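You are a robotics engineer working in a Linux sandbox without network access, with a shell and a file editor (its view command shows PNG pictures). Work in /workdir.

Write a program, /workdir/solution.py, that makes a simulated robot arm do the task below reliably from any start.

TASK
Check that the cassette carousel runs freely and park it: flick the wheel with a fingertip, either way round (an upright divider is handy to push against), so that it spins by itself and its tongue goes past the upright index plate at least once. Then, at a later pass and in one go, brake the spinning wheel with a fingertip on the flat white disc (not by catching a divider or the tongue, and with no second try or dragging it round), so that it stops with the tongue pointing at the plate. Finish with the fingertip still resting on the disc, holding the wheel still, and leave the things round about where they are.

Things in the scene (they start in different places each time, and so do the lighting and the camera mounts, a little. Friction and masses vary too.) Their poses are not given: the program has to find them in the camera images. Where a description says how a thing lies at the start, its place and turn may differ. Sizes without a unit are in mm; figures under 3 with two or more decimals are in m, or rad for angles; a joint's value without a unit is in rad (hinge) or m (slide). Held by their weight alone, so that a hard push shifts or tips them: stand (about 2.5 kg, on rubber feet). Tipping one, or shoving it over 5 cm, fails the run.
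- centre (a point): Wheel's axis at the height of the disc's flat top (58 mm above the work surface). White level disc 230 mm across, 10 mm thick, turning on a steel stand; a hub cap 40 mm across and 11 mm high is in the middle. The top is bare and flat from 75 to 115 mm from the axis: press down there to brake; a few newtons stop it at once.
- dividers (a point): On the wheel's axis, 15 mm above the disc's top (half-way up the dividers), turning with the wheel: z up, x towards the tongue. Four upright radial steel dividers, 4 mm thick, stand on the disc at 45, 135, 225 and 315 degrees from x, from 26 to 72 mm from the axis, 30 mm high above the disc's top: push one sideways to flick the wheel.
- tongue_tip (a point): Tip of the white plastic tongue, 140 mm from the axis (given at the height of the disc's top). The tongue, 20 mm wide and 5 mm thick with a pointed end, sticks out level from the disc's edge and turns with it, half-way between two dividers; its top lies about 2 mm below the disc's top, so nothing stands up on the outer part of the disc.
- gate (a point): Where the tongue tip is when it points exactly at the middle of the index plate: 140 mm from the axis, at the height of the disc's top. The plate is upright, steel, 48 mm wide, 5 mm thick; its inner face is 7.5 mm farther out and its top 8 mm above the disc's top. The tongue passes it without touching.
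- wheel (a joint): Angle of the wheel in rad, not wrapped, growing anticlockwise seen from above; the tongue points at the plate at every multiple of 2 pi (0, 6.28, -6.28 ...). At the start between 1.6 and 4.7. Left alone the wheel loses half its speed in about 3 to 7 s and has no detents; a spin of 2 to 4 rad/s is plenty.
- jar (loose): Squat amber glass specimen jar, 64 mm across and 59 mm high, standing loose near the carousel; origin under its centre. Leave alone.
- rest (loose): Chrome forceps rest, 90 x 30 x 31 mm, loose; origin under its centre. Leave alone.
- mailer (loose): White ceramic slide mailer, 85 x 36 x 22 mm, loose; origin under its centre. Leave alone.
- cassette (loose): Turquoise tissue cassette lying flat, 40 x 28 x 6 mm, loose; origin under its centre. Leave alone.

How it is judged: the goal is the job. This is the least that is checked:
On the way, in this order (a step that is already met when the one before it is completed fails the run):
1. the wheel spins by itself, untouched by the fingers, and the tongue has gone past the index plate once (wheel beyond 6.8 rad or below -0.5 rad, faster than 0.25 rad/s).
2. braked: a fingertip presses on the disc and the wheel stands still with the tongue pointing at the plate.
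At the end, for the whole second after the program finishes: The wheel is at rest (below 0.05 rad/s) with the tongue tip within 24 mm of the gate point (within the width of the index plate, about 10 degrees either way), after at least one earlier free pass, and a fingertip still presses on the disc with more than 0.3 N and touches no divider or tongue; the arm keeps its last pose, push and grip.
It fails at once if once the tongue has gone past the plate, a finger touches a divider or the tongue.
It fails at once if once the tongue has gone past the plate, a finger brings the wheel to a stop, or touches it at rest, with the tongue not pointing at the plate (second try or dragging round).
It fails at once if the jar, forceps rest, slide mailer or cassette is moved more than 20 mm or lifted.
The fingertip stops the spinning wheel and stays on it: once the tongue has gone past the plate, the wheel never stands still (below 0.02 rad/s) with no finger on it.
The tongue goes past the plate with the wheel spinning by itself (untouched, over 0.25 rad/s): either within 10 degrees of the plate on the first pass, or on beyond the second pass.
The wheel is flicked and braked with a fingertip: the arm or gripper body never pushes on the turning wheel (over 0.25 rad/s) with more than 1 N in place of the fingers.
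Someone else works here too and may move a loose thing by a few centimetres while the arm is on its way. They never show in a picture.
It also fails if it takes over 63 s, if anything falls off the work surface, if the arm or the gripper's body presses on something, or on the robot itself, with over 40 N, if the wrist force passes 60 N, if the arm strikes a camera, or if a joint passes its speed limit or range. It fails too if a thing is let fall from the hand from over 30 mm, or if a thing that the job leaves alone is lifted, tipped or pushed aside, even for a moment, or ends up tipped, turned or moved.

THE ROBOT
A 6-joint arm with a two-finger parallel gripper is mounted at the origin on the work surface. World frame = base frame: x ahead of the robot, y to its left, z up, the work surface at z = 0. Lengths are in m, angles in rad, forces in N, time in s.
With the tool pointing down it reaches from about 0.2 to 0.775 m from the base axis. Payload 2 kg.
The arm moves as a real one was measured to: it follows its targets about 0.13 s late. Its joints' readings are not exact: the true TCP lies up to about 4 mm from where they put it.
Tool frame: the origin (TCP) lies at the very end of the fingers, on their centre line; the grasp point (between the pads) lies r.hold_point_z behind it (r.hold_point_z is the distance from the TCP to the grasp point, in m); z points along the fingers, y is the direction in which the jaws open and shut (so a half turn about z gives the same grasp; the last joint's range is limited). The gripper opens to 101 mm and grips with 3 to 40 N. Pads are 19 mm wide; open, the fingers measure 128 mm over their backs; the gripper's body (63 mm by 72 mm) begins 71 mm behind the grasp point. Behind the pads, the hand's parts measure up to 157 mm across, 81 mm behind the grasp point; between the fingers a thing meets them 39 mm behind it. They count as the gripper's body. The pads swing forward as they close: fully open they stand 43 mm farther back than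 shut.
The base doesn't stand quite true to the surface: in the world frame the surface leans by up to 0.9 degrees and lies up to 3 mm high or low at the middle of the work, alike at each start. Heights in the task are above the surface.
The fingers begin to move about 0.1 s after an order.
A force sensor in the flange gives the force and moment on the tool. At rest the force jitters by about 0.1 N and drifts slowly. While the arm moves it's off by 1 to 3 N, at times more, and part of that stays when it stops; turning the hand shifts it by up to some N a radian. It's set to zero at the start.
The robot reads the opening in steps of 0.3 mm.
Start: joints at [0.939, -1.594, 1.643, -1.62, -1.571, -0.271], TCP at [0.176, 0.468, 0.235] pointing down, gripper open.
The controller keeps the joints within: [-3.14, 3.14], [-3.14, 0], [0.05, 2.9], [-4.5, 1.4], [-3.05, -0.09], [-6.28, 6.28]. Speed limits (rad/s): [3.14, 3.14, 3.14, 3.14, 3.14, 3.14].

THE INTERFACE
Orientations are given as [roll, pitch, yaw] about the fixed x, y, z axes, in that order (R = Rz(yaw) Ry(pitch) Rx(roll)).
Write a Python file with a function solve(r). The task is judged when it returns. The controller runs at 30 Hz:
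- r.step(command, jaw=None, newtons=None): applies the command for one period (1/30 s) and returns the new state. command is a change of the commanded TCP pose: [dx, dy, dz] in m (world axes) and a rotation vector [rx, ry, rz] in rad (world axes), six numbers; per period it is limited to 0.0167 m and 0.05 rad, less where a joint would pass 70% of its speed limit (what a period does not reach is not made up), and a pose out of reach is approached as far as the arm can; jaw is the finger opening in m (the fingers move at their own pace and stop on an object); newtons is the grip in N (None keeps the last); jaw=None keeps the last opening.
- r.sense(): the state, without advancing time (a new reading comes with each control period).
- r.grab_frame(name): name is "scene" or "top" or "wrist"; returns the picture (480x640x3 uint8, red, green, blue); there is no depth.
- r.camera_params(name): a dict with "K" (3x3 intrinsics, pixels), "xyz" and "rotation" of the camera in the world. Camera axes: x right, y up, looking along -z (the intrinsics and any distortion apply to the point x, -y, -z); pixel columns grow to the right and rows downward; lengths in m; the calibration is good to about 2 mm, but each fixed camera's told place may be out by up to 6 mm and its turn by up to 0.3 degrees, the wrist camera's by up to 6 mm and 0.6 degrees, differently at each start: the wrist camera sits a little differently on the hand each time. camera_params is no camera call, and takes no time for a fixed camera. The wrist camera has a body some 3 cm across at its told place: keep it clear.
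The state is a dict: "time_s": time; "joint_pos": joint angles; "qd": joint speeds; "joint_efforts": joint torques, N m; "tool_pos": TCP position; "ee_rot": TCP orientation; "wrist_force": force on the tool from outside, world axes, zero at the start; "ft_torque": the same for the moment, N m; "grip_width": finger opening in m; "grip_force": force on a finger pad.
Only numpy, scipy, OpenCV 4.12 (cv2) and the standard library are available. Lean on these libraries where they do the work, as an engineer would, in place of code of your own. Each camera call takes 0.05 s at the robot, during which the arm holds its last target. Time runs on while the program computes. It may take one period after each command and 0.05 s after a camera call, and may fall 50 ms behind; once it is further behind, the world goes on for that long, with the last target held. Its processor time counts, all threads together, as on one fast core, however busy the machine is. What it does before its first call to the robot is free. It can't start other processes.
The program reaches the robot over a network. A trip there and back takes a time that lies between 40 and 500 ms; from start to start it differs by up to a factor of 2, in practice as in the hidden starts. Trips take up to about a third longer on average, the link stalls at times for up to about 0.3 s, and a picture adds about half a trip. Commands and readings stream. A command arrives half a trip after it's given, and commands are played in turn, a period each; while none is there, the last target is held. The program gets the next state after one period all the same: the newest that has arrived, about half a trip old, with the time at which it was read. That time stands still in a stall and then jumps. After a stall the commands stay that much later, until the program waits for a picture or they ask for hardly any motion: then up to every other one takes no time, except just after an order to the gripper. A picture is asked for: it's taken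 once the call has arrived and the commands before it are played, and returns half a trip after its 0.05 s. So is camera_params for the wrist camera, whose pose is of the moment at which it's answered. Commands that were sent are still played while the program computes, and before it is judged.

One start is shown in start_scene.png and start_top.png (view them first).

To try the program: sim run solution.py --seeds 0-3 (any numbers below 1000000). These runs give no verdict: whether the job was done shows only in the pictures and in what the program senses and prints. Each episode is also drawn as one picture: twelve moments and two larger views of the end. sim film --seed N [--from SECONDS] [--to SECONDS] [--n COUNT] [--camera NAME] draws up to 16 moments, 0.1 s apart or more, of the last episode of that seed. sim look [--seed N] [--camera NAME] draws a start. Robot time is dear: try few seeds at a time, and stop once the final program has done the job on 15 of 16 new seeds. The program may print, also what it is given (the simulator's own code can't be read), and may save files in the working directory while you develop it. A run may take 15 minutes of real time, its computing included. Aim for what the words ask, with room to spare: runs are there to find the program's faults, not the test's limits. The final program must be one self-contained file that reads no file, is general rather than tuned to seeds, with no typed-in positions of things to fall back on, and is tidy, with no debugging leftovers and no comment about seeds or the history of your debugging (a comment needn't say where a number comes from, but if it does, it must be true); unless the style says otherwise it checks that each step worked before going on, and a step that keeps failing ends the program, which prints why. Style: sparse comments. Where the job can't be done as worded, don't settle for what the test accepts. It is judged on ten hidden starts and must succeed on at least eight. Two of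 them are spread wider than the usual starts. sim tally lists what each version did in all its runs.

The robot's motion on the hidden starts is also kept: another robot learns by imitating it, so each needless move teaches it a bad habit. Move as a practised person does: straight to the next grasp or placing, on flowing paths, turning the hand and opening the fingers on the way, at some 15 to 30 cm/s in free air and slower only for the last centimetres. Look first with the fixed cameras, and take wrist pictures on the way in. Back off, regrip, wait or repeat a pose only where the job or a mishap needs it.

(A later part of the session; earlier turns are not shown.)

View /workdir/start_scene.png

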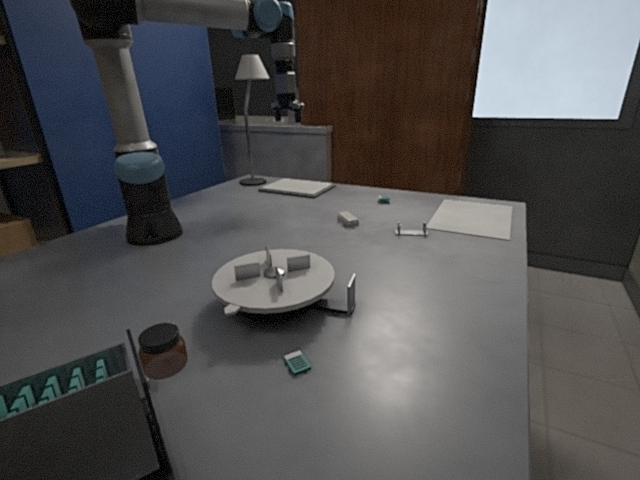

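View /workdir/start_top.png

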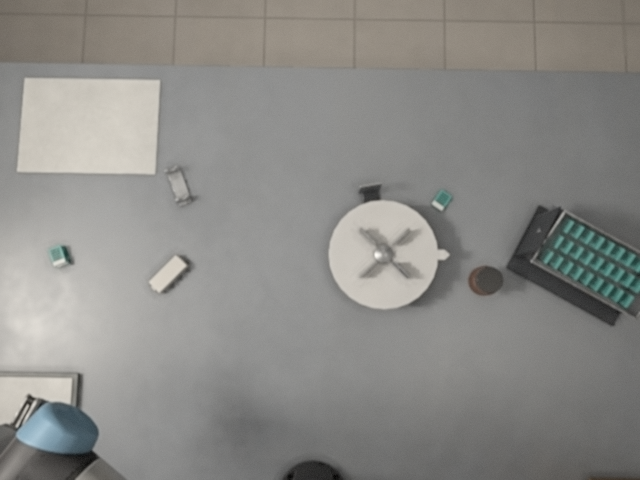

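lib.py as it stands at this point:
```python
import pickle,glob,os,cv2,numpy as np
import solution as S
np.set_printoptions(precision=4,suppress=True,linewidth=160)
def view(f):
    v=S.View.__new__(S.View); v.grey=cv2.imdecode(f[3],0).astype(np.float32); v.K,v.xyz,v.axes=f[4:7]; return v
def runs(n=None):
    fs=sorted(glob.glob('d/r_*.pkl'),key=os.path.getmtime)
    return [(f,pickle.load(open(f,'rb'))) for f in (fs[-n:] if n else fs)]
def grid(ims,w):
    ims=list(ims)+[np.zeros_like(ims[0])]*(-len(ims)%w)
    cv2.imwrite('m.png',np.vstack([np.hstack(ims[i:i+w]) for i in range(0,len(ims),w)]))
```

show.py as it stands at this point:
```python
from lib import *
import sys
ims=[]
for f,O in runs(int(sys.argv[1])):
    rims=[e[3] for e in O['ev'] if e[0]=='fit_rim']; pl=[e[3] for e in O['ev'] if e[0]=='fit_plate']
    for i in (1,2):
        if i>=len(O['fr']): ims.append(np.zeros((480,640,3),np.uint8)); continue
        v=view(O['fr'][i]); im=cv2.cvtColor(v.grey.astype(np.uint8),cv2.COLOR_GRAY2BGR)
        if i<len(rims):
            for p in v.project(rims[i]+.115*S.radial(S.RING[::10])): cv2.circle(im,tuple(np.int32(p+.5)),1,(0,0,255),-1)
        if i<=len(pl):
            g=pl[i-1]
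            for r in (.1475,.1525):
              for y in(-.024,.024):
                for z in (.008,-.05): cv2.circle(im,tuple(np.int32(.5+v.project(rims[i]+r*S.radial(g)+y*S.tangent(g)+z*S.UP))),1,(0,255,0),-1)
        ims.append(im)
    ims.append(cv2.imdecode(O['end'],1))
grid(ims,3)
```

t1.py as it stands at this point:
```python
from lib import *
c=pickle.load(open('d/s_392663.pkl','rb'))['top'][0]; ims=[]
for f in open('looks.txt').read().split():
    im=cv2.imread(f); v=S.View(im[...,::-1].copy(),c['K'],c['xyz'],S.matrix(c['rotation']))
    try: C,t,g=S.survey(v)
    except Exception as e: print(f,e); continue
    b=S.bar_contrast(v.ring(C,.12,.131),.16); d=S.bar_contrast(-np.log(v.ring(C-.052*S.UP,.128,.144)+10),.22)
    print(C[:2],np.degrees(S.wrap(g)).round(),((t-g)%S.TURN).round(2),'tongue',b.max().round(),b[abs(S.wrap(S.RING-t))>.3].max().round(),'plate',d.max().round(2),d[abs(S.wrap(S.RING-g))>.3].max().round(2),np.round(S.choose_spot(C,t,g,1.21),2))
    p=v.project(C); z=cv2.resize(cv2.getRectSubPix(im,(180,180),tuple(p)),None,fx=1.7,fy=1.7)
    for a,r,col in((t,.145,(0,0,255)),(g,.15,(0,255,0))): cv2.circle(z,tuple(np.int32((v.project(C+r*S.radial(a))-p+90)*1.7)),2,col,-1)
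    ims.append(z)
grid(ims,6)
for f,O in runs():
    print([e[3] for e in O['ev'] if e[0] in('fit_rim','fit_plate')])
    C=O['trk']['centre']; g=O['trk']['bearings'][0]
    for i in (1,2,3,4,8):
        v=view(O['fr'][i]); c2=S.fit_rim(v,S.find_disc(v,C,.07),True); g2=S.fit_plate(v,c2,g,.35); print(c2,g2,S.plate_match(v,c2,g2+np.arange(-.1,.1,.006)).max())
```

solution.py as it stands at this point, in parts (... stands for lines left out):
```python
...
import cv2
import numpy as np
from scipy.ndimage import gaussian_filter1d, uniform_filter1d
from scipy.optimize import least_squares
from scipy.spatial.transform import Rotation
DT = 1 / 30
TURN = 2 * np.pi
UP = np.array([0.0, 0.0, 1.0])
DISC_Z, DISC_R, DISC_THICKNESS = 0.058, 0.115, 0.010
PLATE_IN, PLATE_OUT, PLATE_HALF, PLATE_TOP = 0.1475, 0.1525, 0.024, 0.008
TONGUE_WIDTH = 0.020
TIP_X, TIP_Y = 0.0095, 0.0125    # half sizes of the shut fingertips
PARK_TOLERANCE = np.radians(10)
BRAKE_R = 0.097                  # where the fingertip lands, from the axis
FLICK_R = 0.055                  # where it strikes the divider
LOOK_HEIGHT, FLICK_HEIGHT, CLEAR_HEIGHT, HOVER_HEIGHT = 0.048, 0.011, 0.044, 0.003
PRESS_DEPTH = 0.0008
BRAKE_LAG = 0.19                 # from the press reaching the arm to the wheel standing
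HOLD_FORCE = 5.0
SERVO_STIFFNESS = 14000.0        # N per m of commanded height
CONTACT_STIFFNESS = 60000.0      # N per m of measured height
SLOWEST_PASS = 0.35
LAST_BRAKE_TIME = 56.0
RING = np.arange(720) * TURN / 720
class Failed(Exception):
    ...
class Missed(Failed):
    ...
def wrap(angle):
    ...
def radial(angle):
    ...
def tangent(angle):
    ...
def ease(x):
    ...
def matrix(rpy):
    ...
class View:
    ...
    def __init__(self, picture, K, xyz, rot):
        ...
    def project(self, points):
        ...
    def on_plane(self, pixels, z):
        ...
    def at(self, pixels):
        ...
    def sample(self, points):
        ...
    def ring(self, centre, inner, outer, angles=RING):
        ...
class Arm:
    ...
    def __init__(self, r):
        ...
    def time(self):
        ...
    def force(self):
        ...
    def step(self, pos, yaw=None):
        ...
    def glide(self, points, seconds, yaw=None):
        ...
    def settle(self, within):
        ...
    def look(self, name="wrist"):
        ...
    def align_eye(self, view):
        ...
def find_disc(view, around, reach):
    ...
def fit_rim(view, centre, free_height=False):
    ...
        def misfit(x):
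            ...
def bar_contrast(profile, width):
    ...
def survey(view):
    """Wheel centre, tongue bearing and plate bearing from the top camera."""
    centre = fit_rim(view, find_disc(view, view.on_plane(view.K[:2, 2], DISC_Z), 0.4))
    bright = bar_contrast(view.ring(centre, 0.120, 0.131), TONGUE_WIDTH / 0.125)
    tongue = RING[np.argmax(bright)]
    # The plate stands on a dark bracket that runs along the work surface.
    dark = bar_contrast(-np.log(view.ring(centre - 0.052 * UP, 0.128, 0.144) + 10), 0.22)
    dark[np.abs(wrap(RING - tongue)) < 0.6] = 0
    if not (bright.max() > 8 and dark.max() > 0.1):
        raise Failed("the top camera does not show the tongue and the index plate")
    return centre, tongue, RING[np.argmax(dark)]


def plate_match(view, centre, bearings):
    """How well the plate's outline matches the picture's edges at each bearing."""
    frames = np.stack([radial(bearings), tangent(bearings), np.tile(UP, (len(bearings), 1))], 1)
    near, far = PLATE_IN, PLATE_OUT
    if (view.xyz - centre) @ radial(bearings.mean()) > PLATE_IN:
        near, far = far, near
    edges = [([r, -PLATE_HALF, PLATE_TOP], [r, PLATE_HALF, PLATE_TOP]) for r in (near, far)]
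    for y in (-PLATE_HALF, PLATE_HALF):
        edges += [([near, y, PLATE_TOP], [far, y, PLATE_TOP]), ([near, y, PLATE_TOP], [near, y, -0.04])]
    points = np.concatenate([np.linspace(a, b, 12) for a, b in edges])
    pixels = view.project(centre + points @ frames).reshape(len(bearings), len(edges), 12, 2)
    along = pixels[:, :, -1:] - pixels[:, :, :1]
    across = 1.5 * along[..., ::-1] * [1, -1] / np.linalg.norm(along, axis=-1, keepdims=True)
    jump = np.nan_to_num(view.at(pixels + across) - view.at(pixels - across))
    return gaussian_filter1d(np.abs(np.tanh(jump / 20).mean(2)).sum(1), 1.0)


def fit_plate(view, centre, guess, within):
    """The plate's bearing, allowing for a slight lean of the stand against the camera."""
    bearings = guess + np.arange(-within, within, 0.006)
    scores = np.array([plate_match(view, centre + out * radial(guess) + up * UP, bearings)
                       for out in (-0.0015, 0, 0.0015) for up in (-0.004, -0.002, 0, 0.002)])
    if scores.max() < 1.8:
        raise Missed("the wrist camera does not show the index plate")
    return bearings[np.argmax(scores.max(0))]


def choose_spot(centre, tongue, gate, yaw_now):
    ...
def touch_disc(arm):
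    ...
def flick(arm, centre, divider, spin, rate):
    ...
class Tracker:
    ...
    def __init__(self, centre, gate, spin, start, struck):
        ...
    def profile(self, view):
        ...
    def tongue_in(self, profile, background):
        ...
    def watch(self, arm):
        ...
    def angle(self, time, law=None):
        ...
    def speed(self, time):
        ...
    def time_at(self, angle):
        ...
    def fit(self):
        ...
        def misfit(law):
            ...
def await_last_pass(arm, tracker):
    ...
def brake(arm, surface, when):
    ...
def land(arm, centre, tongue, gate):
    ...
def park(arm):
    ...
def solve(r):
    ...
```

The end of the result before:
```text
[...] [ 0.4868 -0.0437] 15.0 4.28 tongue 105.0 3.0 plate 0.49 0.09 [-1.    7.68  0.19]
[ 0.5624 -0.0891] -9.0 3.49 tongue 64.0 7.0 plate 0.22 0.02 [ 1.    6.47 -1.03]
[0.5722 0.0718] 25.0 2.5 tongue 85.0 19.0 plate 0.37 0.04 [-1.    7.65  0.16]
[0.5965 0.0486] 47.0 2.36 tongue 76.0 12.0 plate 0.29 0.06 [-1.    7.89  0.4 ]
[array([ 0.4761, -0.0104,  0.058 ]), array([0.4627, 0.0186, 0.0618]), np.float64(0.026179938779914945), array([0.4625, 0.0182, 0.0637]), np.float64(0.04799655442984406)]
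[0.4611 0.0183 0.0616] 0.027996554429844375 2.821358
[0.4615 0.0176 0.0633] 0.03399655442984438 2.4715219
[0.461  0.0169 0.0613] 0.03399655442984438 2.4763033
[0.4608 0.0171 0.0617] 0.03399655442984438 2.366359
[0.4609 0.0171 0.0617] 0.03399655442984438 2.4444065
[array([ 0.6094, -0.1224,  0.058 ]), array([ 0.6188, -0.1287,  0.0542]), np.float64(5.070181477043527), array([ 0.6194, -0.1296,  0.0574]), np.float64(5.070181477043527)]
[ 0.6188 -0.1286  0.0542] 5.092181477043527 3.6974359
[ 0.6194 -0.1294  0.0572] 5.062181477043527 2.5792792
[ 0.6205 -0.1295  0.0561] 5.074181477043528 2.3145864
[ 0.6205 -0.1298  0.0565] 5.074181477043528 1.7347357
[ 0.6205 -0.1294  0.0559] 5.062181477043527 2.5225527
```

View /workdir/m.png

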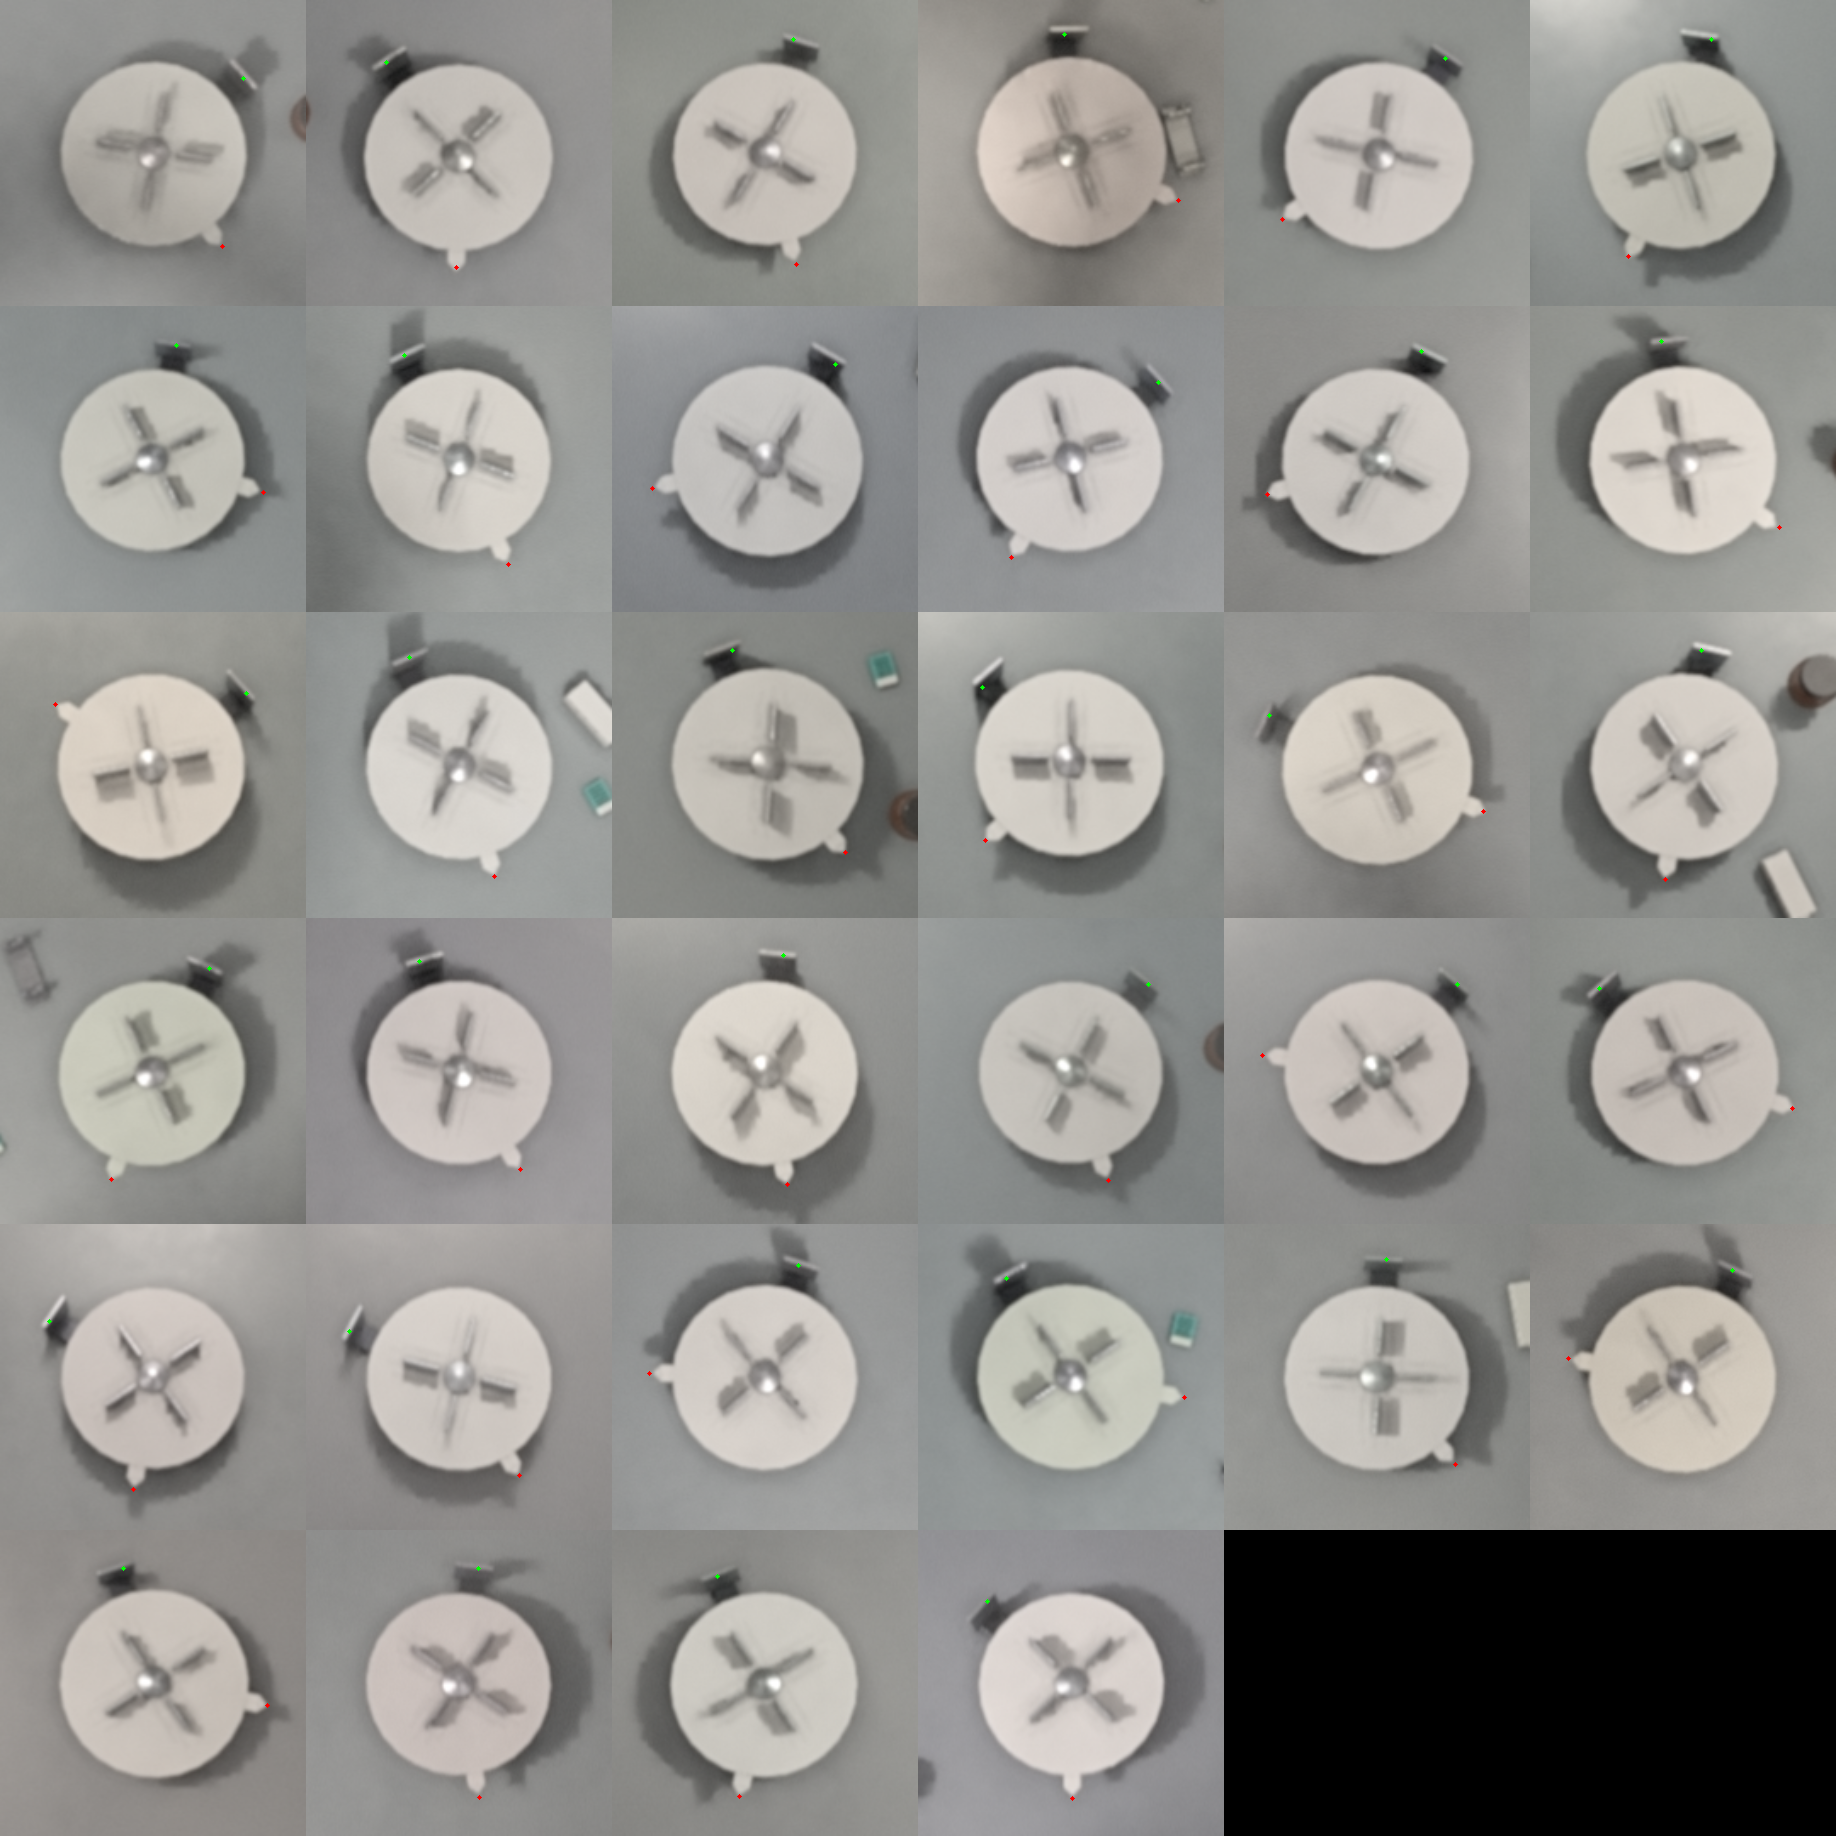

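```bash
cd /workdir; cat > t2.py <<'E'
from lib import *
from scipy.ndimage import gaussian_filter1d as gf, maximum_filter1d as mf
c=pickle.load(open('d/s_392663.pkl','rb'))['top'][0]; ims=[]
def margin(s):
    g=S.RING[s.argmax()]; return np.degrees(S.wrap(g)).round(1).item(),s.max().round(2).item(),s[abs(S.wrap(S.RING-g))>.35].max().round(2).item()
def pm(v,C): return np.concatenate([S.plate_match(v,C,b) for b in np.split(S.RING,12)])
for i,f in enumerate(open('looks.txt').read().split()):
    im=cv2.imread(f); v=S.View(im[...,::-1].copy(),c['K'],c['xyz'],S.matrix(c['rotation']))
    C=S.fit_rim(v,S.find_disc(v,v.on_plane(v.K[:2,2],.058),.4))
    d=S.bar_contrast(-np.log(v.ring(C-.052*S.UP,.128,.144)+10),.22)
    print(i,margin(d),margin(pm(v,C)))
    if i in(0,19,25,17):
        p=v.project(C); ims.append(cv2.resize(cv2.getRectSubPix(im,(200,200),tuple(p)),None,fx=3,fy=3,interpolation=2))
grid(ims,2)
for f in sorted(glob.glob('d/s_*.pkl')):
    o=pickle.load(open(f,'rb')); v,w=[S.View(im,c['K'],c['xyz'],S.matrix(c['rotation'])) for c,im in (o['top'],o['scene'])]
    C,t,g=S.survey(v); 
    try: C2=S.fit_rim(w,S.find_disc(w,C,.04))
    except Exception as e: C2=C; print(e)
    print(np.degrees(S.wrap(g)),margin(pm(v,C)),C2-C,margin(pm(w,C2)))
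E
python3 t2.py
```

View /workdir/m.png

```text
0 (-49.5, 0.15000000596046448, 0.09000000357627869) (-48.0, 3.5, 2.4200000762939453)
1 (39.5, 0.25999999046325684, 0.029999999329447746) (37.0, 4.71999979019165, 2.619999885559082)
2 (-13.0, 0.36000001430511475, 0.10000000149011612) (-17.0, 4.239999771118164, 3.7699999809265137)
3 (3.0, 0.3199999928474426, 0.12999999523162842) (3.0, 4.900000095367432, 3.7899999618530273)
4 (-35.0, 0.25999999046325684, 0.03999999910593033) (-35.5, 5.03000020980835, 2.799999952316284)
5 (-12.5, 0.4000000059604645, 0.09000000357627869) (-6.5, 4.199999809265137, 3.2899999618530273)
6 (-10.5, 0.5, 0.10000000149011612) (-98.5, 3.4200000762939453, 3.140000104904175)
7 (28.0, 0.6100000143051147, 0.019999999552965164) (27.0, 4.289999961853027, 2.5799999237060547)
8 (-36.0, 0.28999999165534973, 0.05000000074505806) (-30.5, 5.309999942779541, 2.930000066757202)
9 (-47.5, 0.2800000011920929, 0.09000000357627869) (-46.5, 3.380000114440918, 3.2200000286102295)
10 (-22.0, 0.4099999964237213, 0.029999999329447746) (-26.0, 4.650000095367432, 3.119999885559082)
11 (10.5, 0.44999998807907104, 0.019999999552965164) (13.0, 3.819999933242798, 2.450000047683716)
12 (-51.5, 0.5199999809265137, 0.03999999910593033) (-46.5, 4.289999961853027, 2.319999933242798)
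13 (24.5, 0.4099999964237213, 0.009999999776482582) (25.0, 4.78000020980835, 2.2200000286102295)
14 (16.0, 0.5, 0.15000000596046448) (22.0, 5.050000190734863, 2.1700000762939453)
15 (49.0, 0.25999999046325684, 0.029999999329447746) (44.5, 4.980000019073486, 2.369999885559082)
16 (66.0, 0.3199999928474426, 0.03999999910593033) (69.0, 4.050000190734863, 2.390000104904175)
17 (-9.5, 0.33000001311302185, 0.20000000298023224) (-14.0, 4.519999980926514, 3.740000009536743)
18 (-27.5, 0.49000000953674316, 0.019999999552965164) (-25.0, 4.289999961853027, 2.5799999237060547)
19 (50.0, 0.09000000357627869, 0.019999999552965164) (-46.0, 4.369999885559082, 2.059999942779541)
20 (20.5, 0.3499999940395355, 0.009999999776482582) (18.0, 4.71999979019165, 2.799999952316284)
21 (-8.0, 0.3799999952316284, 0.019999999552965164) (-5.0, 4.880000114440918, 2.0899999141693115)
22 (-41.0, 0.25, 0.07999999821186066) (-38.5, 2.940000057220459, 2.0899999141693115)
23 (-42.0, 0.5699999928474426, 0.019999999552965164) (-41.5, 3.5199999809265137, 2.4100000858306885)
24 (46.0, 0.44999998807907104, 0.03999999910593033) (43.0, 4.199999809265137, 2.759999990463257)
25 (-20.0, 0.029999999329447746, 0.029999999329447746) (-18.5, 3.5299999713897705, 2.9700000286102295)
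26 (62.5, 0.3799999952316284, 0.07000000029802322) (57.5, 5.070000171661377, 3.3299999237060547)
27 (68.0, 0.33000001311302185, 0.1599999964237213) (64.0, 4.690000057220459, 2.640000104904175)
28 (-16.0, 0.33000001311302185, 0.03999999910593033) (-17.0, 3.7799999713897705, 3.180000066757202)
29 (33.0, 0.46000000834465027, 0.029999999329447746) (31.0, 4.130000114440918, 2.5199999809265137)
30 (-4.0, 0.6299999952316284, 0.20999999344348907) (-2.5, 3.2100000381469727, 2.369999885559082)
31 (-24.0, 0.550000011920929, 0.10999999940395355) (-25.5, 3.869999885559082, 2.7200000286102295)
32 (15.0, 0.49000000953674316, 0.09000000357627869) (18.5, 4.570000171661377, 3.1700000762939453)
33 (-9.5, 0.2199999988079071, 0.019999999552965164) (-7.0, 3.2899999618530273, 2.319999933242798)
34 (25.0, 0.3700000047683716, 0.03999999910593033) (23.5, 4.0, 2.5799999237060547)
35 (46.5, 0.28999999165534973, 0.05999999865889549) (50.0, 3.140000104904175, 2.2799999713897705)
24.999999999999996 (25.0, 4.139999866485596, 2.0299999713897705) [ 0.0057 -0.0131  0.    ] (-83.0, 4.239999771118164, 4.199999809265137)
-38.00000000000008 (-38.5, 3.869999885559082, 2.4000000953674316) [-0.0021  0.0064  0.    ] (-59.0, 4.840000152587891, 4.21999979019165)
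-25.000000000000075 (-24.5, 3.5299999713897705, 2.9000000953674316) [ 0.0002 -0.0013  0.    ] (-42.5, 4.880000114440918, 4.489999771118164)
-72.0 (-69.0, 4.170000076293945, 2.2799999713897705) [-0.0067 -0.0026  0.    ] (-68.5, 4.789999961853027, 2.549999952316284)
-70.00000000000003 (-69.5, 4.28000020980835, 2.8399999141693115) [-0.0073  0.0028  0.    ] (-69.0, 4.119999885559082, 2.0199999809265137)
0.0 (2.0, 3.950000047683716, 2.059999942779541) [0.0004 0.0009 0.    ] (-71.5, 4.420000076293945, 4.320000171661377)
```

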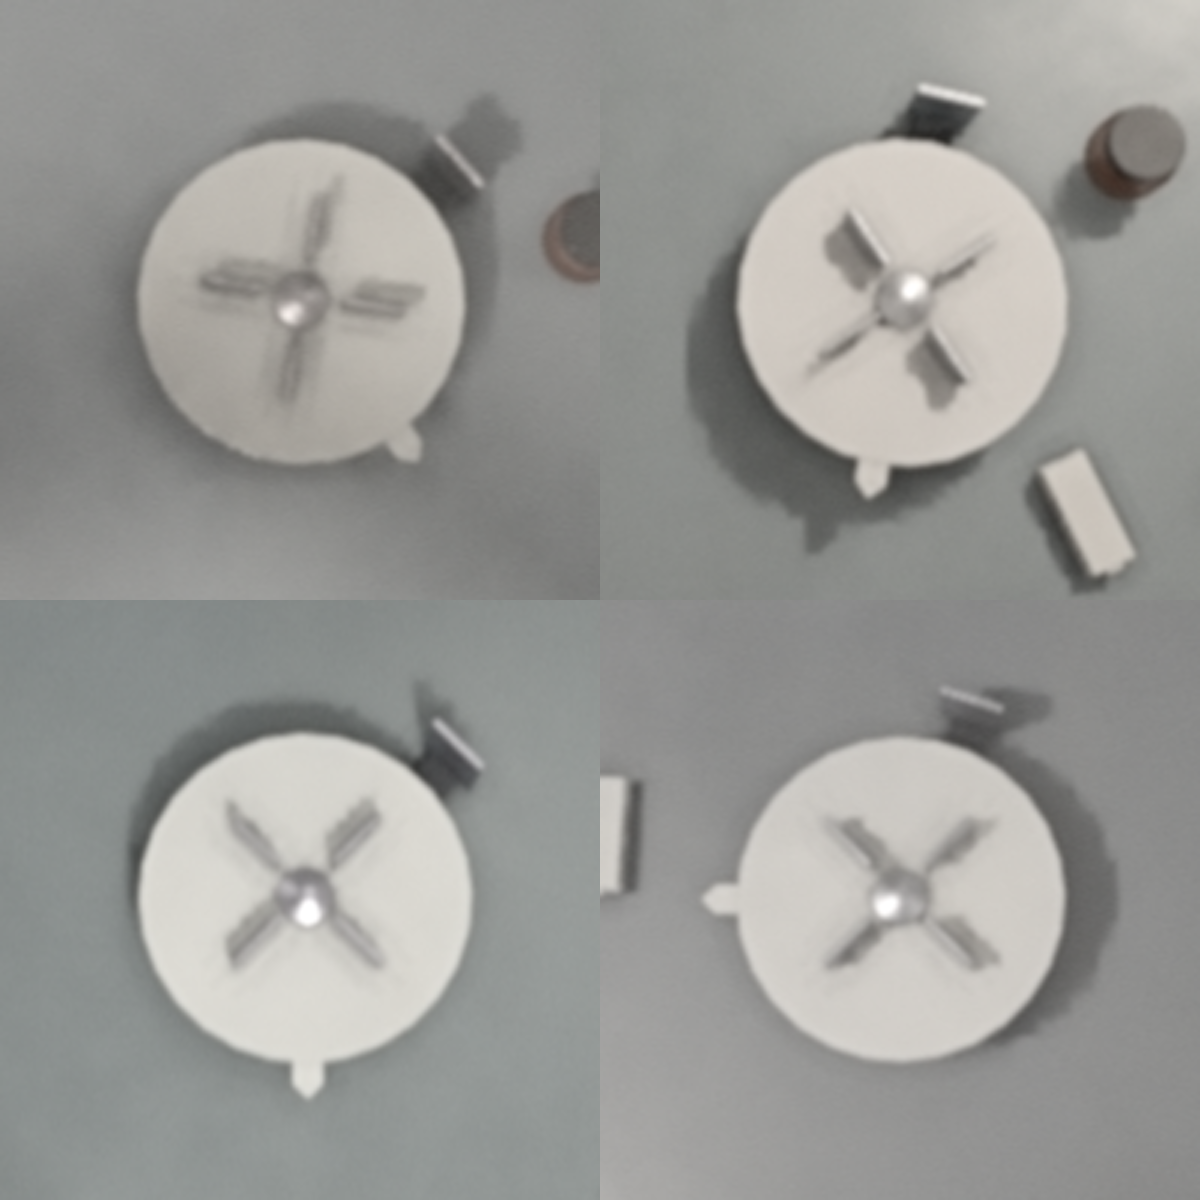

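```bash
cd /workdir; python3 - <<'E'
s=open('solution.py').read()
i=s.index("    # The plate stands on a dark"); j=s.index("def plate_match")
s=s[:i]+'''    # The plate shows by its outline and by the dark bracket that leads to it.
    dark = bar_contrast(-np.log(view.ring(centre, 0.123, 0.141) + 10), 0.28)
    outline = np.concatenate([plate_match(view, centre, part) for part in np.split(RING, 12)])
    plate = np.where(np.abs(wrap(RING - tongue)) > 1.0, outline + 8 * dark, 0)
    if not (bright.max() > 8 and plate.max() > 3.0):
        raise Failed("the top camera does not show the tongue and the index plate")
    return centre, tongue, RING[np.argmax(plate)]


'''+s[j:]
s=s.replace("if scores.max() < 1.8:","if scores.max() < 1.5:")
open('solution.py','w').write(s)
E
cat > t2.py <<'E'
from lib import *
c=pickle.load(open('d/s_392663.pkl','rb'))['top'][0]; ims=[]
def margin(s):
    g=S.RING[s.argmax()]; return '%6.1f %5.2f %5.2f |'%(np.degrees(S.wrap(g)),s.max(),s[abs(S.wrap(S.RING-g))>.35].max())
def pm(v,C): return np.concatenate([S.plate_match(v,C,b) for b in np.split(S.RING,12)])
for i,f in enumerate(open('looks.txt').read().split()):
    im=cv2.imread(f); v=S.View(im[...,::-1].copy(),c['K'],c['xyz'],S.matrix(c['rotation']))
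    C,t,g=S.survey(v); m=abs(S.wrap(S.RING-t))>1
    d=S.bar_contrast(-np.log(v.ring(C,.123,.141)+10),.28)*m; o=pm(v,C)*m
    print(i,margin(d),margin(o),margin(o+8*d))
E
python3 t2.py; sim run dev.py --seeds 10-13; python3 show.py 4
```

View /workdir/m.png

```text
0  -50.0  0.36  0.02 |  -48.0  3.50  2.42 |  -48.5  6.18  1.18 |
1   41.0  0.60  0.03 |   37.0  4.72  2.62 |   37.5  8.83  2.58 |
2  -15.5  0.62  0.01 |  -17.0  4.24  3.77 |  -17.0  9.05  3.65 |
3    4.0  0.62  0.06 |    3.0  4.90  2.22 |    3.0  9.67  1.39 |
4  -35.5  0.57  0.00 |  -35.5  5.03  2.51 |  -35.5  9.59  2.24 |
5  -11.5  0.78  0.01 |   -6.5  4.20  3.29 |   -9.0  9.21  3.25 |
6  -11.0  0.74 -0.00 |   -8.5  3.14  1.17 |   -9.0  8.67  0.29 |
7   29.0  0.70  0.02 |   27.0  4.29  2.58 |   29.0  9.24  2.51 |
8  -36.0  0.74  0.01 |  -30.5  5.31  2.66 |  -32.0  9.99  2.64 |
9  -47.0  0.59  0.01 |  -46.5  3.38  3.22 |  -47.0  8.07  3.20 |
10  -24.0  0.92 -0.00 |  -26.0  4.65  1.03 |  -26.0 11.52  0.50 |
11   12.0  0.42  0.02 |   13.0  3.82  2.45 |   13.0  7.14  2.58 |
12  -53.5  0.60  0.01 |  -46.5  4.29  2.32 |  -50.0  7.11  2.33 |
13   29.0  0.43  0.00 |   25.0  4.78  2.22 |   27.5  7.02  1.90 |
14   18.5  0.63 -0.00 |   22.0  5.05  1.33 |   21.5  9.74  1.05 |
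15   51.5  0.57  0.01 |   44.5  4.98  2.37 |   47.5  8.25  2.34 |
16   67.5  0.38  0.02 |   69.0  4.05  1.63 |   69.0  7.01  1.56 |
17   -9.5  0.87  0.18 |  -14.0  4.52  3.74 |  -11.5  9.98  5.18 |
18  -29.0  0.60  0.01 |  -25.0  4.29  2.58 |  -25.5  8.09  2.60 |
19  -45.5  0.20  0.02 |  -46.0  4.37  2.06 |  -46.0  5.93  2.15 |
20   21.0  0.63  0.00 |   18.0  4.72  2.80 |   18.5  9.11  1.39 |
21   -8.0  0.60  0.00 |   -5.0  4.88  1.38 |   -5.5  8.96  0.73 |
22  -41.5  0.39 -0.00 |  -38.5  2.94  0.97 |  -39.0  5.79  0.24 |
23  -44.0  0.63  0.02 |  -41.5  3.52  2.41 |  -41.5  8.18  2.35 |
24   48.5  0.57  0.02 |   43.0  4.20  2.76 |   48.5  8.46  2.71 |
25  -22.0  0.24  0.00 |  -18.5  3.53  2.97 |  -19.0  5.12  2.96 |
26   66.5  0.54 -0.00 |   57.5  5.07  1.66 |   63.0  6.39  0.25 |
27   72.0  0.38  0.01 |   64.0  4.69  2.64 |   69.5  6.50  2.35 |
28  -15.5  0.54  0.01 |  -17.0  3.78  2.92 |  -17.0  7.94  2.93 |
29   36.0  0.60  0.00 |   31.0  4.13  2.52 |   34.5  8.12  2.49 |
30   -3.5  0.63  0.01 |   -2.5  3.21  1.73 |   -3.0  8.19  1.51 |
31  -25.0  0.55  0.01 |  -25.5  3.87  2.21 |  -25.5  8.25  1.35 |
32   16.0  0.62  0.01 |   18.5  4.57  1.14 |   18.0  9.43  0.48 |
33   -8.0  0.34  0.01 |   -7.0  3.29  1.78 |   -7.5  6.01  1.77 |
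34   25.5  0.68 -0.00 |   23.5  4.00  2.02 |   24.0  9.08  1.77 |
35   50.0  0.48  0.01 |   50.0  3.14  2.28 |   50.0  7.02  2.32 |
seed 10: ran (18.9 s, 0.05 s of it while the program computed)
  peaks (forces smoothed over 0.04 s; joint_speed as a share of its limit): {'wrist_N': 6.69, 'joint_speed': 0.28}
  printed:
    0.18 fit_rim (0.011) [ 0.559  -0.1262  0.058 ] 
    0.18 survey (0.039) (array([ 0.559 , -0.1262,  0.058 ]), np.float64(2.3736477827122884), np.float64(5.462880558742251)) 
    0.18 choose_spot (0.001) (-1, np.float64(7.086036763096978), np.float64(-0.4595164216414691)) 
    3.67 fit_rim (0.017) [ 0.5551 -0.1247  0.0529] {'free_height': True}
    3.72 fit_plate (0.010) 5.454880558742251 
    5.72 touch_disc (0.030) 0.05941624201940205 
    6.03 fit_rim (0.016) [ 0.5553 -0.1247  0.0548] {'free_height': True}
    7.79 flick (0.037) 6.525 {'rate': np.float64(3.3640558379655943)}
    8.25 fit_rim (0.018) [ 0.555  -0.1258  0.0531] {'free_height': True}
    8.25 fit_plate (0.007) 5.496880558742251 
    16.24 await_last_pass (0.423) 16.469316681436553 
    16.91 brake (0.018) None 
    Parked with the tongue -3.0 degrees from the middle of the plate.
    law [-3.1467  3.8817  0.1185  0.0259] start -3.19 n 36 52 res 0.016 0.061 loop 0.15
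    pass 3.0 speed 1.01
    endF [-1.  -0.3  7.6]
    id 418075
seed 11: ran (16.65 s)
  peaks (forces smoothed over 0.04 s; joint_speed as a share of its limit): {'wrist_N': 10.57, 'joint_speed': 0.31}
  printed:
    0.20 fit_rim (0.012) [ 0.5341 -0.0546  0.058 ] 
    0.20 survey (0.043) (array([ 0.5341, -0.0546,  0.058 ]), np.float64(0.7853981633974483), np.float64(5.000368306963754)) 
    0.20 choose_spot (0.001) (-1, np.float64(5.497787143782138), np.float64(-1.9953941634232821)) 
    3.72 fit_rim (0.015) [ 0.538  -0.0513  0.0553] {'free_height': True}
    3.72 fit_plate (0.010) 4.998368306963754 
    5.97 touch_disc (0.041) 0.05858951486675795 
    6.25 fit_rim (0.012) [ 0.538  -0.0515  0.0568] {'free_height': True}
    8.05 flick (0.041) 6.7833 {'rate': np.float64(3.0713641224061456)}
    8.48 fit_rim (0.013) [ 0.5374 -0.0509  0.0553] {'free_height': True}
    8.48 fit_plate (0.005) 4.998368306963754 
    13.34 await_last_pass (0.246) 13.56796358486325 
    14.51 brake (0.035) None 
    Parked with the tongue +0.0 degrees from the middle of the plate.
    law [-2.1485  3.5318  0.1488  0.0361] start -2.07 n 18 32 res 0.019 0.034 loop 0.15
    pass 2.0 speed 1.09
    endF [-3.   3.9  6.8]
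    id 388232
seed 12: ran (19.13 s, 0.05 s of it while the program computed)
  peaks (forces smoothed over 0.04 s; joint_speed as a share of its limit): {'wrist_N': 11.06, 'joint_speed': 0.24}
  printed:
    0.17 fit_rim (0.021) [0.4419 0.1725 0.058 ] 
    0.22 survey (0.052) (array([0.4419, 0.1725, 0.058 ]), np.float64(2.076941809873252), np.float64(5.6635934227216)) 
    0.22 choose_spot (0.001) (-1, np.float64(6.789330790257942), np.float64(-0.7038505169206744)) 
    2.46 fit_rim (0.019) [0.4391 0.1707 0.0641] {'free_height': True}
    2.46 fit_plate (0.009) 5.6495934227216 
    4.53 touch_disc (0.035) 0.06342247026960328 
    4.79 fit_rim (0.016) [0.4392 0.1707 0.0667] {'free_height': True}
    6.59 flick (0.040) 5.325 {'rate': np.float64(3.2347269403928145)}
    6.97 fit_rim (0.017) [0.4382 0.1696 0.065 ] {'free_height': True}
    6.97 fit_plate (0.005) 5.661593422721601 
    16.05 await_last_pass (0.515) 16.23965281497757 
    17.19 brake (0.034) None 
    Parked with the tongue -2.5 degrees from the middle of the plate.
    law [-2.6902  3.7653  0.1298  0.0156] start -2.7 n 43 66 res 0.016 0.044 loop 0.133
    pass 3.0 speed 0.8
    endF [-3.  -0.9  6.5]
    id 400734
seed 13: ran (15.73 s)
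  peaks (forces smoothed over 0.04 s; joint_speed as a share of its limit): {'wrist_N': 8.74, 'joint_speed': 0.3}; upsets: ['stand was moved 32 mm at 1.9 s']
  printed:
    0.20 fit_rim (0.012) [ 0.5548 -0.0522  0.058 ] 
    0.20 survey (0.047) (array([ 0.5548, -0.0522,  0.058 ]), np.float64(1.605702911834783), np.float64(6.03883921190038)) 
    0.20 choose_spot (0.001) (-1, np.float64(1.605702911834783), np.float64(0.11645423151666101)) 
    3.02 fit_rim (0.013) [ 0.5324 -0.0773  0.0585] {'free_height': True}
    3.02 fit_plate (0.009) 6.03083921190038 
    5.12 touch_disc (0.030) 0.060611074240934655 
    5.39 fit_rim (0.014) [ 0.5305 -0.0802  0.0606] {'free_height': True}
    7.18 flick (0.039) 5.925 {'rate': np.float64(3.0146409217163295)}
    7.74 fit_rim (0.014) [ 0.5311 -0.0806  0.0593] {'free_height': True}
    7.74 fit_plate (0.005) 6.05483921190038 
    12.93 await_last_pass (0.275) 13.076602533833803 
    13.51 brake (0.016) None 
    Parked with the tongue -2.0 degrees from the middle of the plate.
    law [-1.8009  3.2669  0.1341  0.0461] start -1.85 n 23 34 res 0.013 0.025 loop 0.15
    pass 2.0 speed 1.0
    endF [0.6 1.2 8.3]
    id 415529
seed 10 drawn, picture: /workdir/pics/film_14_10.png
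seed 11 drawn, picture: /workdir/pics/film_14_11.png
seed 12 drawn, picture: /workdir/pics/film_14_12.png
seed 13 drawn, picture: /workdir/pics/film_14_13.png
4 run
```

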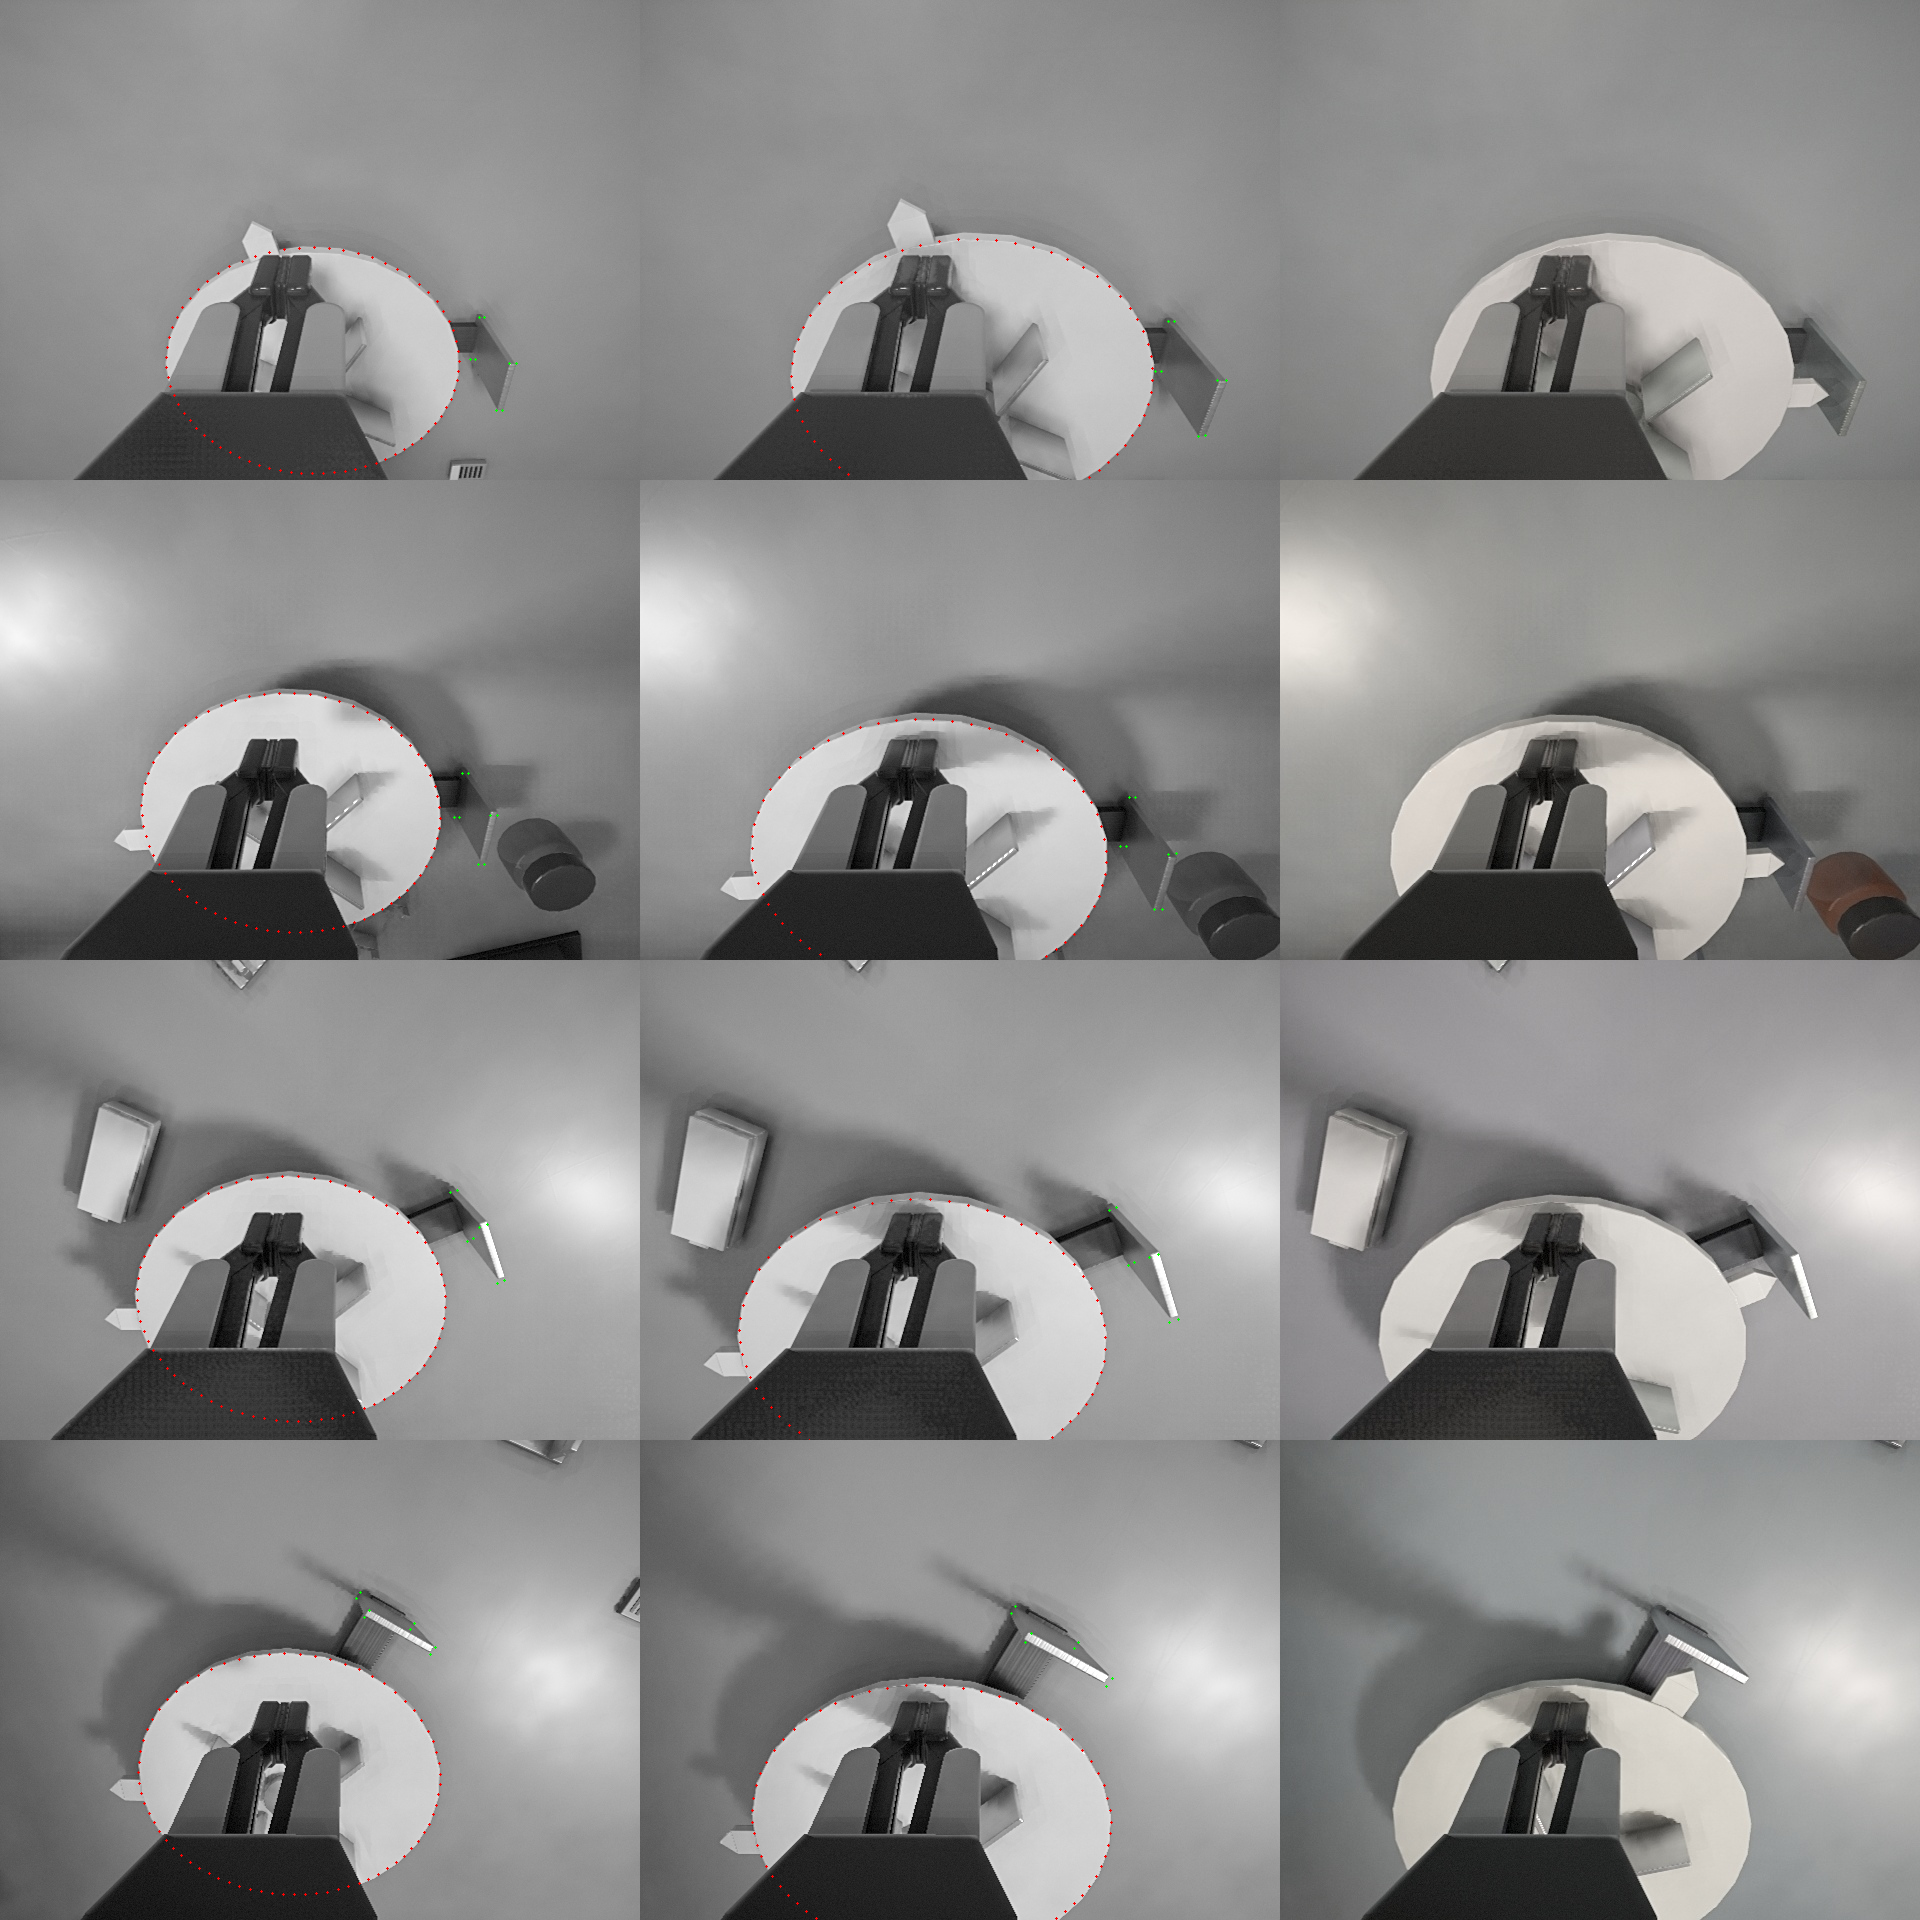

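```bash
cd /workdir; cat > t3.py <<'E'
from lib import *
mv={'392663':2.7,'405699':1.6,'415529':1.9}
ims=[]
for f,O in runs():
    ev={e[0]:e for e in O['ev']}; L=O['log']; t=np.array([l[0] for l in L]); P=np.array([l[2] for l in L]); F=np.array([l[3] for l in L])
    C=O['trk']['centre']; g=O['trk']['bearings'][0]; C0=ev['survey'][3][0]
    print(f,'top',np.degrees(S.wrap(ev['survey'][3][2]-g)).round(1),end=' wrist ')
    out=[]
    for i in [1,2]+list(range(3,20,2)):
        v=view(O['fr'][i]); c2=S.fit_rim(v,S.find_disc(v,C,.07),True); out.append(np.degrees(S.fit_plate(v,c2,g,.35)-g))
    print(np.round(out,1))
    k=f[4:10]
    if k in mv: p=P[np.searchsorted(t,mv[k])]; print('  moved at',p,np.linalg.norm(p-C0),np.linalg.norm((p-C0)[:2]),np.linalg.norm(p-P[0]))
    a,b=ev['touch_disc'][2]+10,ev['await_last_pass'][2]; n=np.linalg.norm(F[a:b]-np.median(F[a:b],0),axis=1); s=ev['touch_disc'][3]
    print('  spikes',[(round(t[a+i]-ev['flick'][3],2).item(),n[i].round(1).item()) for i in np.where(n>3)[0]],'min z',((P[a+8:b,2].min()-s)*1e3).round(2))
    w=ev['await_last_pass'][3]; print('  brake',[(round(t[i]-w,2).item(),F[i,2].round(1).item()) for i in range(b,len(t)) if .2<t[i]-w<.5])
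E
python3 t3.py
```

```text
d/r_405699.pkl top -2.8 wrist [-1.1 -0.8 -0.8 -0.8 -0.8 -0.8 -0.8 -0.8 -0.8 -0.8 -0.8]
  moved at [0.388  0.2288 0.1875] 0.2859247846742257 0.2549208816057286 0.3226463454686037
  spikes [] min z 3.39
  brake [(0.23, -0.5), (0.25, -1.1), (0.29, 3.1), (0.31, 6.0), (0.35, 7.2), (0.39, 7.8), (0.43, 8.0), (0.45, 8.0), (0.49, 8.3)]
d/r_392663.pkl top -2.5 wrist [ 1.3 -0.5  0.2  0.2  0.2  0.2 -0.5  0.2 -0.5  0.6  0.2]
  moved at [ 0.4846 -0.0924  0.1506] 0.15825900419765213 0.12835062294515318 0.6448822401310236
  spikes [(0.03, 15.7)] min z 3.59
  brake [(0.23, -0.6), (0.27, 0.1), (0.28, 4.7), (0.33, 5.9), (0.37, 6.6), (0.4, 6.7), (0.43, 6.9), (0.47, 7.1)]
d/r_415529.pkl top -0.9 wrist [-0.5 -0.1 -0.5 -0.5 -0.5 -0.5 -0.5 -0.5 -0.5 -0.5 -0.5]
  moved at [0.4687 0.1391 0.1619] 0.23408752996765947 0.20977172896556712 0.4458749838667544
  spikes [(0.03, 22.4)] min z 3.45
  brake [(0.22, 0.8), (0.25, 0.3), (0.27, 3.4), (0.32, 6.9), (0.34, 6.9), (0.38, 7.7), (0.41, 8.1), (0.43, 8.1), (0.43, 8.1)]
d/r_418075.pkl top -1.9 wrist [-2.2 -0.1 -0.8 -0.8 -0.1 -0.8 -0.8  0.2 -0.1 -0.8 -0.8]
  spikes [(0.03, 12.1), (0.06, 5.1)] min z 3.42
  brake [(0.21, 0.4), (0.24, 1.9), (0.26, 6.1), (0.31, 6.6), (0.34, 6.9), (0.37, 7.2), (0.41, 7.4), (0.44, 7.4)]
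d/r_400734.pkl top 0.1 wrist [-0.8 -0.1 -0.1 -0.1 -0.1 -0.1 -0.1 -0.1 -0.1 -0.1 -0.1]
  spikes [(0.07, 3.3)] min z 3.57
  brake [(0.22, -0.4), (0.25, 1.1), (0.29, 7.9), (0.3, 8.7), (0.35, 9.4), (0.39, 9.8), (0.42, 10.0), (0.45, 10.2), (0.49, 10.2)]
d/r_388232.pkl top 0.1 wrist [-0.1 -0.1 -0.1 -0.1 -0.1 -0.1 -0.1 -0.1 -0.1 -0.1 -0.1]
  spikes [] min z 3.41
  brake [(0.22, 0.1), (0.25, 0.4), (0.27, 7.3), (0.3, 7.6), (0.34, 8.0), (0.37, 8.4), (0.41, 8.7), (0.44, 8.8), (0.48, 8.8)]
```

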